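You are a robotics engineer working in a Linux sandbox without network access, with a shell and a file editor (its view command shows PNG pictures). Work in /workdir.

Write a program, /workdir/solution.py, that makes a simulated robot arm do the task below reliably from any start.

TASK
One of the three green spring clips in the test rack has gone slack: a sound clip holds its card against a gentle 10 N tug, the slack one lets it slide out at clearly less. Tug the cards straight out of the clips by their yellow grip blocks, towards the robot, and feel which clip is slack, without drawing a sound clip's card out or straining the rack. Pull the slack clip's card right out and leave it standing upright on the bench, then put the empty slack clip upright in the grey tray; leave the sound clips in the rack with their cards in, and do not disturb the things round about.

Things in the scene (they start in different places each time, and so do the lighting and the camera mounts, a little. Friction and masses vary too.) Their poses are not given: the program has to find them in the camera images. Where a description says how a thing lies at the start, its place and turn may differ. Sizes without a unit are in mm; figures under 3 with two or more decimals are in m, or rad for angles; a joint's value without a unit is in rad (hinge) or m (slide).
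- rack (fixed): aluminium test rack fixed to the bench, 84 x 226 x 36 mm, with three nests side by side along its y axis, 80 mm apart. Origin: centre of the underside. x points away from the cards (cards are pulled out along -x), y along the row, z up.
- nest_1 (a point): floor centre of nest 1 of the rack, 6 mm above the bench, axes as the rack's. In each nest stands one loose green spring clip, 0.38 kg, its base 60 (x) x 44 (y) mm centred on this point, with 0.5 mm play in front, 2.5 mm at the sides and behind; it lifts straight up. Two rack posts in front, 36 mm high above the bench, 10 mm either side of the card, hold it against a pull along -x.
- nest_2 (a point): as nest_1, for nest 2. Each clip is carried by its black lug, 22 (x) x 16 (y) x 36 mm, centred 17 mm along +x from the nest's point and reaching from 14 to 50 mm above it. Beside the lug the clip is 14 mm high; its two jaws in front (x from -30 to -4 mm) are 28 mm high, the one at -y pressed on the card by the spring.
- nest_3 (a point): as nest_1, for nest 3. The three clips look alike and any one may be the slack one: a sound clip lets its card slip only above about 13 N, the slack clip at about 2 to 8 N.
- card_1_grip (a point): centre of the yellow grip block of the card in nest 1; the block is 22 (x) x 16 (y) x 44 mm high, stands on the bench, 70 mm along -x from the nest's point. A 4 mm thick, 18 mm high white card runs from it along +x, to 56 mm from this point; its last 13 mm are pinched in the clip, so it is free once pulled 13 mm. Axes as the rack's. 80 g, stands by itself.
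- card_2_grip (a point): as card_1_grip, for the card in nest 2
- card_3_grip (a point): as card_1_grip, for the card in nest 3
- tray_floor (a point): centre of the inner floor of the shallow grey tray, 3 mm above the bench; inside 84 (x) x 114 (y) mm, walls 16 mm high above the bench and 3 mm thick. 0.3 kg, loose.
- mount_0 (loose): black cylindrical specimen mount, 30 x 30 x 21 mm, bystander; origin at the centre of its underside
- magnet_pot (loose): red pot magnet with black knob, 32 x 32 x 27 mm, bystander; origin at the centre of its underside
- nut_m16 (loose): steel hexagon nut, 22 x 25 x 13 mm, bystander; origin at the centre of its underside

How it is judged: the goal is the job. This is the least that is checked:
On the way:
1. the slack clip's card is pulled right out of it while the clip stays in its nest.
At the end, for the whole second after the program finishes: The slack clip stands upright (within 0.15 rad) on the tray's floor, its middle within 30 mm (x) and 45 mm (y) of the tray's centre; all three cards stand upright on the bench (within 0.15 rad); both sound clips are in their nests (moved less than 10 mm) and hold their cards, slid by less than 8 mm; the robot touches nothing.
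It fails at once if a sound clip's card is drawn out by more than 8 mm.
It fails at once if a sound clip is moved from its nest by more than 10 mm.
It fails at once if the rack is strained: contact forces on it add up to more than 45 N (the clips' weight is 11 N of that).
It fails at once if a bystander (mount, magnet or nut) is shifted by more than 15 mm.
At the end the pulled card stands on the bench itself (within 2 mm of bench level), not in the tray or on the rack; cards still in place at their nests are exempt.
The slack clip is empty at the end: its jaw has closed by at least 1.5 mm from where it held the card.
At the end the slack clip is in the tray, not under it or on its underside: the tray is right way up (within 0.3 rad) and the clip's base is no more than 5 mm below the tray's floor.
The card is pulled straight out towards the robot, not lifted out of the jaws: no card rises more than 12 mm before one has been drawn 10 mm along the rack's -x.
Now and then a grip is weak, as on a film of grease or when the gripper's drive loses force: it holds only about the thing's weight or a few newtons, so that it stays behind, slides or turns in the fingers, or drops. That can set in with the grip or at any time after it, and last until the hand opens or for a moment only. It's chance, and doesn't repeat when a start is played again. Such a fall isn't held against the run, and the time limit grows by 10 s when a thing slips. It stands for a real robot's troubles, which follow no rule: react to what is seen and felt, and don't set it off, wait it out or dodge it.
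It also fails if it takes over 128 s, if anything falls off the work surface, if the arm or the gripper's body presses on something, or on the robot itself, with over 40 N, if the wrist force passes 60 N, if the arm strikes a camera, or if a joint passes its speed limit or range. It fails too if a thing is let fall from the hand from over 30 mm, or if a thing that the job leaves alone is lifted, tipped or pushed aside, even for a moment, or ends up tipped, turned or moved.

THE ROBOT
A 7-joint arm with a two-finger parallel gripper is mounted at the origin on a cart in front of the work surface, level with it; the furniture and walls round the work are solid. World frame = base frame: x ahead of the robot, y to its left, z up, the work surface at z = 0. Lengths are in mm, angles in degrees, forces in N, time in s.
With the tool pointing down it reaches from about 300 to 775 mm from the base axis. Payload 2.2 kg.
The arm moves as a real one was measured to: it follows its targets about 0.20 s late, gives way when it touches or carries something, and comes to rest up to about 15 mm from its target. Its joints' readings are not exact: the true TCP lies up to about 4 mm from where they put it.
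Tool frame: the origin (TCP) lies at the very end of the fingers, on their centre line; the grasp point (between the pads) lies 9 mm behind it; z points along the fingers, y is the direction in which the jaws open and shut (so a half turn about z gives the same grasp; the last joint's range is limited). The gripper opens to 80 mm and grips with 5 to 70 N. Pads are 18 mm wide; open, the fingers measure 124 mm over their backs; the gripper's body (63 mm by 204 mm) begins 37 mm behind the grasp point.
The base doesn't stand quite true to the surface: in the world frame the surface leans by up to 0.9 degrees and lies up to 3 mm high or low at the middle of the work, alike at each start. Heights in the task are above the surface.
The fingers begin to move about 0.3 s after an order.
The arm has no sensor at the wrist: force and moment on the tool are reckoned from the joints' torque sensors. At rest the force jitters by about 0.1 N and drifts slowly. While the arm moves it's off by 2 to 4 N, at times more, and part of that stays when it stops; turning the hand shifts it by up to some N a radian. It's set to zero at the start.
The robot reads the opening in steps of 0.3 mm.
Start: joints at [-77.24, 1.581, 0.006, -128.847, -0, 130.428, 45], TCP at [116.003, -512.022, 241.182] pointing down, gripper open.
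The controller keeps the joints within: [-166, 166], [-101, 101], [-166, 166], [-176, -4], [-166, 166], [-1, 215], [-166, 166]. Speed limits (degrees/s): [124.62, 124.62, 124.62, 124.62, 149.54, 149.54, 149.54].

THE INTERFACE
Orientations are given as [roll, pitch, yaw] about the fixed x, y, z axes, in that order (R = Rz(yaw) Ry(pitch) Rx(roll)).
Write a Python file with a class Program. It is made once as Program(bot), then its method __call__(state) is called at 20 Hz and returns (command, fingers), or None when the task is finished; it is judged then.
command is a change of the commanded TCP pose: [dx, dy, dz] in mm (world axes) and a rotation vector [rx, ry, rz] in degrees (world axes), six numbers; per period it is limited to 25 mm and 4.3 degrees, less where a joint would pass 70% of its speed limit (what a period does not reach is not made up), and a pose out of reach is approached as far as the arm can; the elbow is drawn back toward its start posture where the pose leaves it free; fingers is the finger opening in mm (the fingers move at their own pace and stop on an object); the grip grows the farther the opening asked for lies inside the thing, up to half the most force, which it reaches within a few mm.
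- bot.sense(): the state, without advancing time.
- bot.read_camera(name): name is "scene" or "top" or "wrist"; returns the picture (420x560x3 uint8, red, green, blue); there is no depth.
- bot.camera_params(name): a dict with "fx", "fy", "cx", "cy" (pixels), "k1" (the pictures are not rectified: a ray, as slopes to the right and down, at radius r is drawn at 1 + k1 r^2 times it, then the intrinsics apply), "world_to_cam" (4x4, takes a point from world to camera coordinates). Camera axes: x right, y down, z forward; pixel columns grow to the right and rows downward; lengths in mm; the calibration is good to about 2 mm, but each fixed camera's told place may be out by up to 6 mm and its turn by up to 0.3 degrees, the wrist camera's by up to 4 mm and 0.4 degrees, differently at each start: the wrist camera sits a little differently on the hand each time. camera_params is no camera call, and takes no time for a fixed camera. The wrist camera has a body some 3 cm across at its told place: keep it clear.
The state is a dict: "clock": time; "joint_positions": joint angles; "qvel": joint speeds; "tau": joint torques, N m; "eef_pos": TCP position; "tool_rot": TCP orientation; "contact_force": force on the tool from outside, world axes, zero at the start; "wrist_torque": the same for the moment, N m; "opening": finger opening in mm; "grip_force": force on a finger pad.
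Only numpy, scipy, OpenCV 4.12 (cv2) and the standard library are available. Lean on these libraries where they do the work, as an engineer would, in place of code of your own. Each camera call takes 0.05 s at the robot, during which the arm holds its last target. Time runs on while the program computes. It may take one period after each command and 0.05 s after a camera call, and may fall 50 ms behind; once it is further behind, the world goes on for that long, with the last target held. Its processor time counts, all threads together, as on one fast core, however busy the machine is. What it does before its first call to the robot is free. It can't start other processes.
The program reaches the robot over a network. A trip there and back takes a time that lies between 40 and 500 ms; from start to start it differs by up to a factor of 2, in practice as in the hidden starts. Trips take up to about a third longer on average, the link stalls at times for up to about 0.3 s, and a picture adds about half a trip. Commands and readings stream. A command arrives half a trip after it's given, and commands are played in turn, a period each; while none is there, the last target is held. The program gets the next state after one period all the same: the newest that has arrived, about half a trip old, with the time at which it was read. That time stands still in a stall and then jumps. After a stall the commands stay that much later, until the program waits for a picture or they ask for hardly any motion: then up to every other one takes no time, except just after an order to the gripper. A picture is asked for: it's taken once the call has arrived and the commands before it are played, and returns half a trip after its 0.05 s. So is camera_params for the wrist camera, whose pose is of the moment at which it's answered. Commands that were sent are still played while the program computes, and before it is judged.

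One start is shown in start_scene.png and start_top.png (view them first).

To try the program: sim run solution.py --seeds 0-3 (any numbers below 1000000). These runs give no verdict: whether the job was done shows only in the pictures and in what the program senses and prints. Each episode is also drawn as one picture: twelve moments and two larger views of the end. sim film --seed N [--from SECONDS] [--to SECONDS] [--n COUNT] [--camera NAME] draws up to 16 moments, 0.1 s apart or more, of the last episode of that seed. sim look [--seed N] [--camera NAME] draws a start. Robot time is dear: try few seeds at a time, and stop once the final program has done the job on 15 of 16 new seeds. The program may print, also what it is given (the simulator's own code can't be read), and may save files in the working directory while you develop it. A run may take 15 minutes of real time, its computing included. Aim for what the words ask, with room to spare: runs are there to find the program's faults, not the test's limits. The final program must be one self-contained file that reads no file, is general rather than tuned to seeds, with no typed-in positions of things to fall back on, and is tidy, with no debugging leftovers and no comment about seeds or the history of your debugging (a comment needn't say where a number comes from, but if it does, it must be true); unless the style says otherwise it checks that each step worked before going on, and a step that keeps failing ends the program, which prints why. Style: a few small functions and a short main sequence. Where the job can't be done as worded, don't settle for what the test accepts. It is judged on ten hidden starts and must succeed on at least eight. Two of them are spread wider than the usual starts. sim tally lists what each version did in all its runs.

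View /workdir/start_scene.png

View /workdir/start_top.png

```bash
cd /workdir; ls -la; sim --help; sim run --help; sim look --help; sim film --help; nproc; python3 -c "import cv2,scipy,numpy;print(cv2.__version__,scipy.__version__,numpy.__version__)"
```

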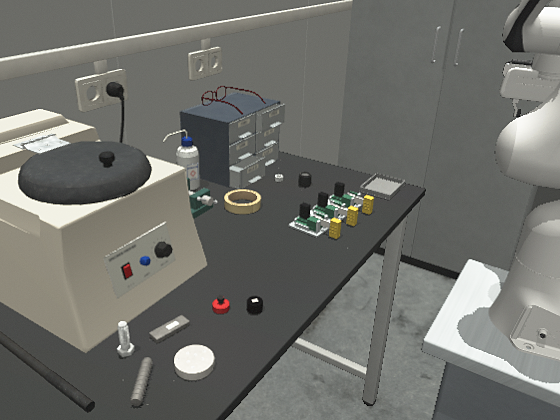

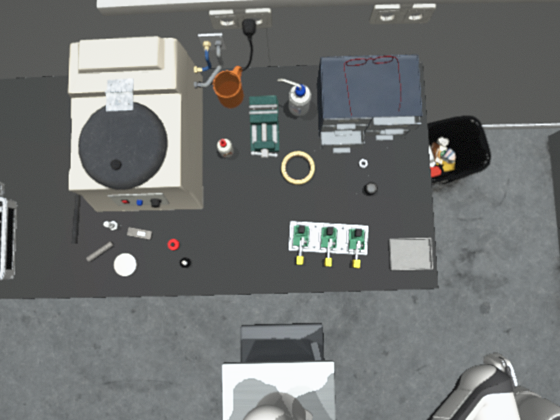

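```text
total 644
drwxr-xr-x  3 agent agent   4096 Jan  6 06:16 .
drwxr-xr-x 23 root  root    4096 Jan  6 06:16 ..
drwxr-xr-x  2 agent agent   4096 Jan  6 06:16 pics
-rw-r--r--  1 agent agent 342262 Jan  1  1970 start_scene.png
-rw-r--r--  1 agent agent 299405 Jan  1  1970 start_top.png
usage: sim [-h] {run,look,film,tally} ...

positional arguments:
  {run,look,film,tally}

options:
  -h, --help            show this help message and exit
usage: sim run [-h] [--seeds SEEDS] [--film] program

positional arguments:
  program

options:
  -h, --help     show this help message and exit
  --seeds SEEDS
  --film
usage: sim look [-h] [--seed SEED] [--camera CAMERA]

options:
  -h, --help       show this help message and exit
  --seed SEED
  --camera CAMERA
usage: sim film [-h] [--seed SEED] [--from START] [--to STOP] [--n N]
                [--camera CAMERA]

options:
  -h, --help       show this help message and exit
  --seed SEED
  --from START
  --to STOP
  --n N
  --camera CAMERA
4
4.12.0 1.16.1 2.3.5
```

```bash
cd /workdir; for s in 0 1 2 3 4 5 6 7; do sim look --seed $s --camera top; done; sim look --seed 0 --camera wrist; sim look --seed 1; ls pics
```

```text
picture: /workdir/pics/look_1.png
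picture: /workdir/pics/look_2.png
picture: /workdir/pics/look_3.png
picture: /workdir/pics/look_4.png
picture: /workdir/pics/look_5.png
picture: /workdir/pics/look_6.png
picture: /workdir/pics/look_7.png
picture: /workdir/pics/look_8.png
picture: /workdir/pics/look_9.png
picture: /workdir/pics/look_10.png
look_1.png
look_10.png
look_2.png
look_3.png
look_4.png
look_5.png
look_6.png
look_7.png
look_8.png
look_9.png
```

```bash
cd /workdir; python3 -c "
import cv2,numpy as np
im=[cv2.imread(f'pics/look_{i}.png') for i in range(1,11)]
print([i.shape for i in im])
im=[cv2.resize(i,(560,420)) for i in im]
cv2.imwrite('m.png',np.vstack([np.hstack(im[i:i+3]) for i in (0,3,6)]))"
```

View /workdir/m.png

```text
[(420, 560, 3), (420, 560, 3), (420, 560, 3), (420, 560, 3), (420, 560, 3), (420, 560, 3), (420, 560, 3), (420, 560, 3), (420, 560, 3), (420, 560, 3)]
```

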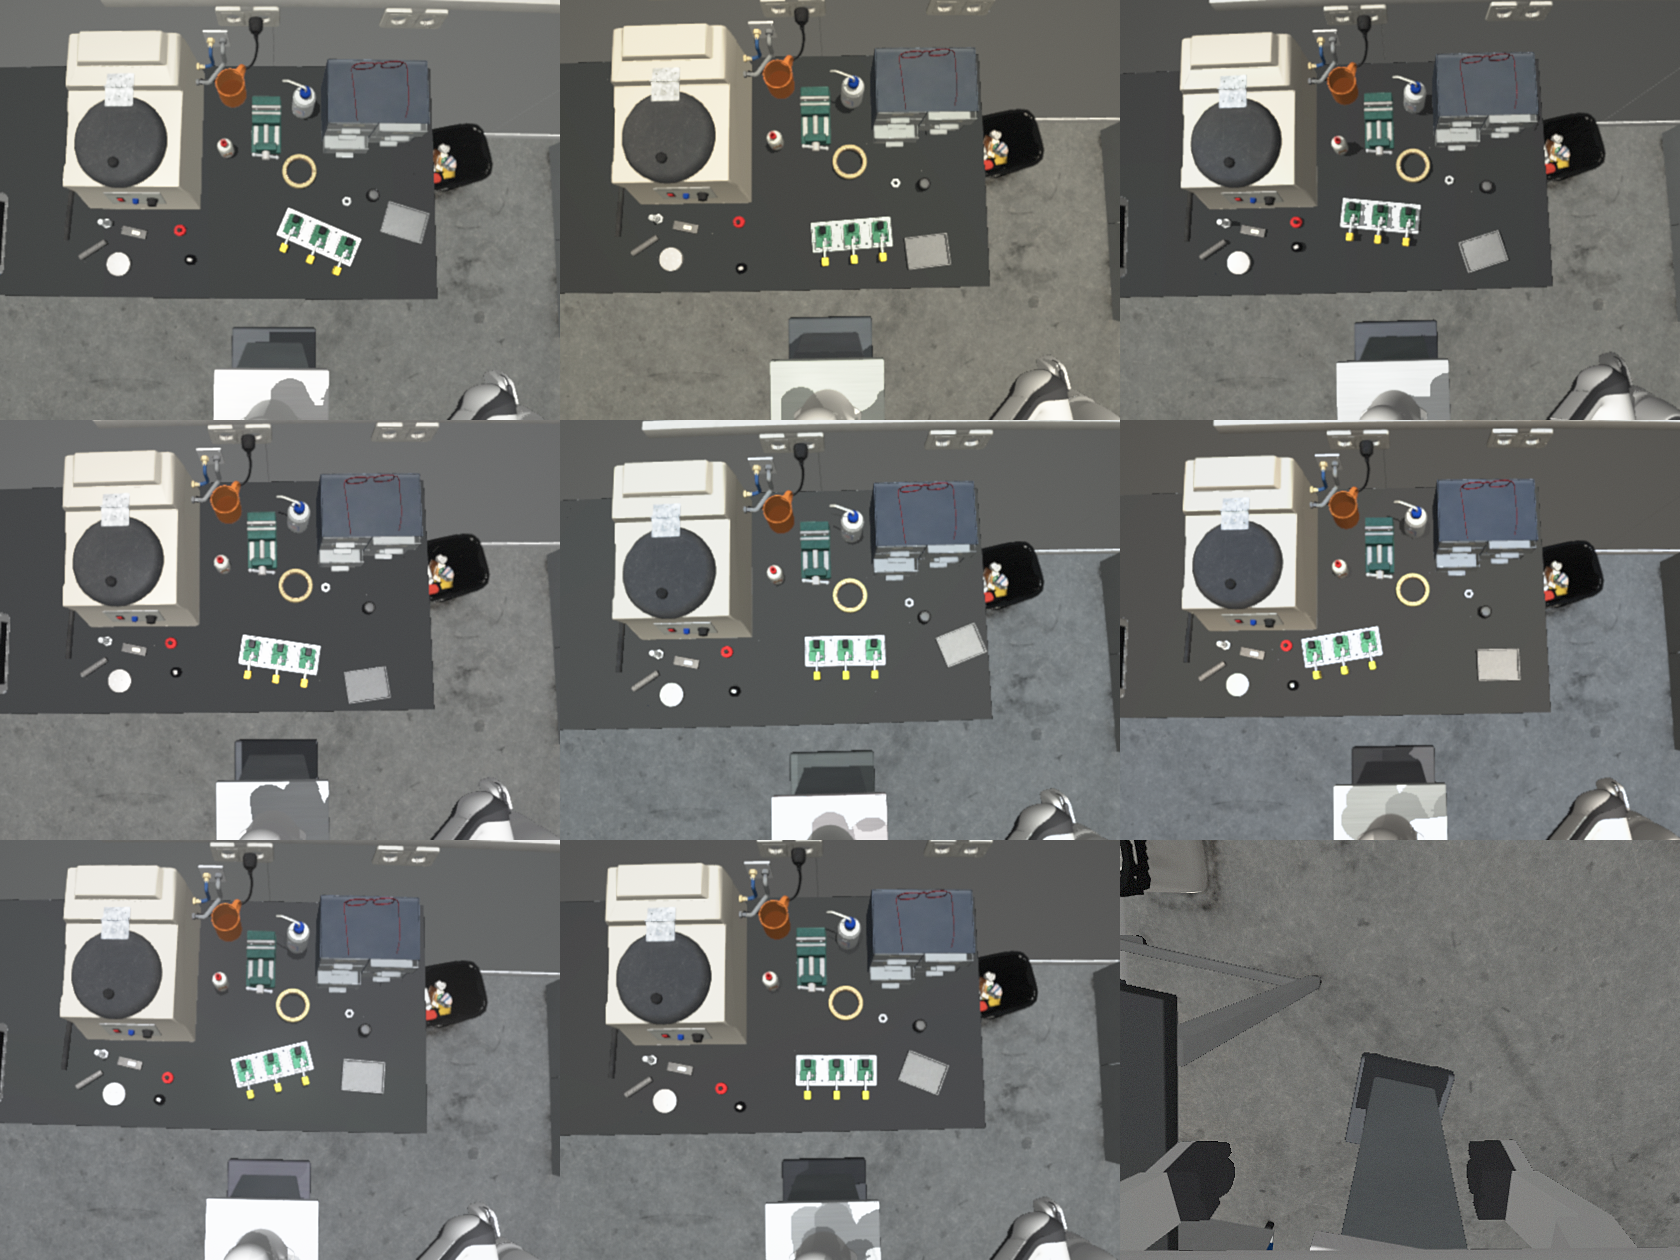

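```bash
cd /workdir; mkdir -p d; cat > p0.py <<'E'
import numpy as np, cv2, pickle, time
class Program:
    def __init__(s,bot):
        s.bot=bot; s.n=0
    def __call__(s,st):
        s.n+=1
        if s.n==1:
            np.set_printoptions(precision=3,suppress=True)
            print(st)
            o={}
            for c in('top','scene','wrist'):
                p=s.bot.camera_params(c); print(c,p, np.linalg.inv(p['world_to_cam'])); o[c]=(s.bot.read_camera(c),p); print(s.bot.sense()['clock'])
            pickle.dump(o,open('d/start_%d.pkl'%int(time.time()*1000),'wb'))
        if s.n>3: return None
        print(st['clock'])
        return np.zeros(6),80
E
sim run p0.py --seeds 0; ls d; sim tally
```

```text
seed 0: ran (2.88 s)
  peaks (forces smoothed over 0.04 s; joint_speed as a share of its limit): {'wrist_N': 0.06, 'joint_speed': 0.0}
  printed:
    {'clock': 0.0, 'joint_positions': array([ -77.241,    1.658,    0.006, -128.816,    0.   ,  130.42 ,
             45.   ]), 'qvel': array([-0.186, -0.108, -0.166, -0.031,  0.096,  0.334,  0.021]), 'tau': array([  0.177, -29.258,   0.216,  20.978,   0.476,   2.299,   0.045]), 'eef_pos': array([ 116.018, -512.084,  240.703]), 'tool_rot': array([-180.   ,    0.054,  -77.235]), 'contact_force': array([0., 0., 0.]), 'wrist_torque': array([-0.002, -0.001, -0.003]), 'grip_force': 0.0, 'opening': 80.385}
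    top {'fx': 474.0162857743697, 'fy': 474.0162857743697, 'cx': 279.73068328181057, 'cy': 206.7043966373065, 'k1': -0.061144069164680105, 'world_to_cam': array([[   0.003,   -1.   ,    0.002,  -22.515],
           [  -0.994,   -0.003,   -0.107,  606.41 ],
           [   0.107,   -0.001,   -0.994, 1296.522],
           [   0.   ,    0.   ,    0.   ,    1.   ]])} [[   0.003   -0.994    0.107  463.739]
     [  -1.      -0.003   -0.001  -18.972]
     [   0.002   -0.107   -0.994 1354.177]
     [   0.       0.       0.       1.   ]]
    0.2667
    scene {'fx': 513.1644323619738, 'fy': 513.1644323619738, 'cx': 267.67677232059395, 'cy': 211.115489041255, 'k1': -0.015397892138263508, 'world_to_cam': array([[ -0.859,  -0.512,  -0.017, 464.166],
           [ -0.225,   0.407,  -0.886, 186.467],
           [  0.461,  -0.756,  -0.464, 941.825],
           [  0.   ,   0.   ,   0.   ,   1.   ]])} [[ -0.859  -0.225   0.461   6.69 ]
     [ -0.512   0.407  -0.756 874.405]
     [ -0.017  -0.886  -0.464 610.43 ]
     [  0.      0.      0.      1.   ]]
    0.6167
    wrist {'fx': 317.82494591133, 'fy': 317.82494591133, 'cx': 279.0995659225035, 'cy': 206.7660631996317, 'k1': -0.006998215753407, 'world_to_cam': array([[ -0.975,  -0.22 ,   0.   , -17.458],
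           [ -0.209,   0.926,   0.316, 457.846],
           [ -0.07 ,   0.308,  -0.949, 503.567],
           [  0.   ,   0.   ,   0.   ,   1.   ]])} [[  -0.975   -0.209   -0.07   113.762]
     [  -0.22     0.926    0.308 -582.715]
     [   0.       0.316   -0.949  333.179]
     [   0.       0.       0.       1.   ]]
    1.2083
    0.0
    1.2583
    1.2917
seed 0 drawn, picture: /workdir/pics/film_1_0.png
1 run
start_1799216288468.pkl
version 1, p0.py: 1 runs, on seeds 0; peak wrist force 0 N, highest fall 0 mm, largest shift of a thing to be left alone 0 mm
The program as it stands hasn't run.
```

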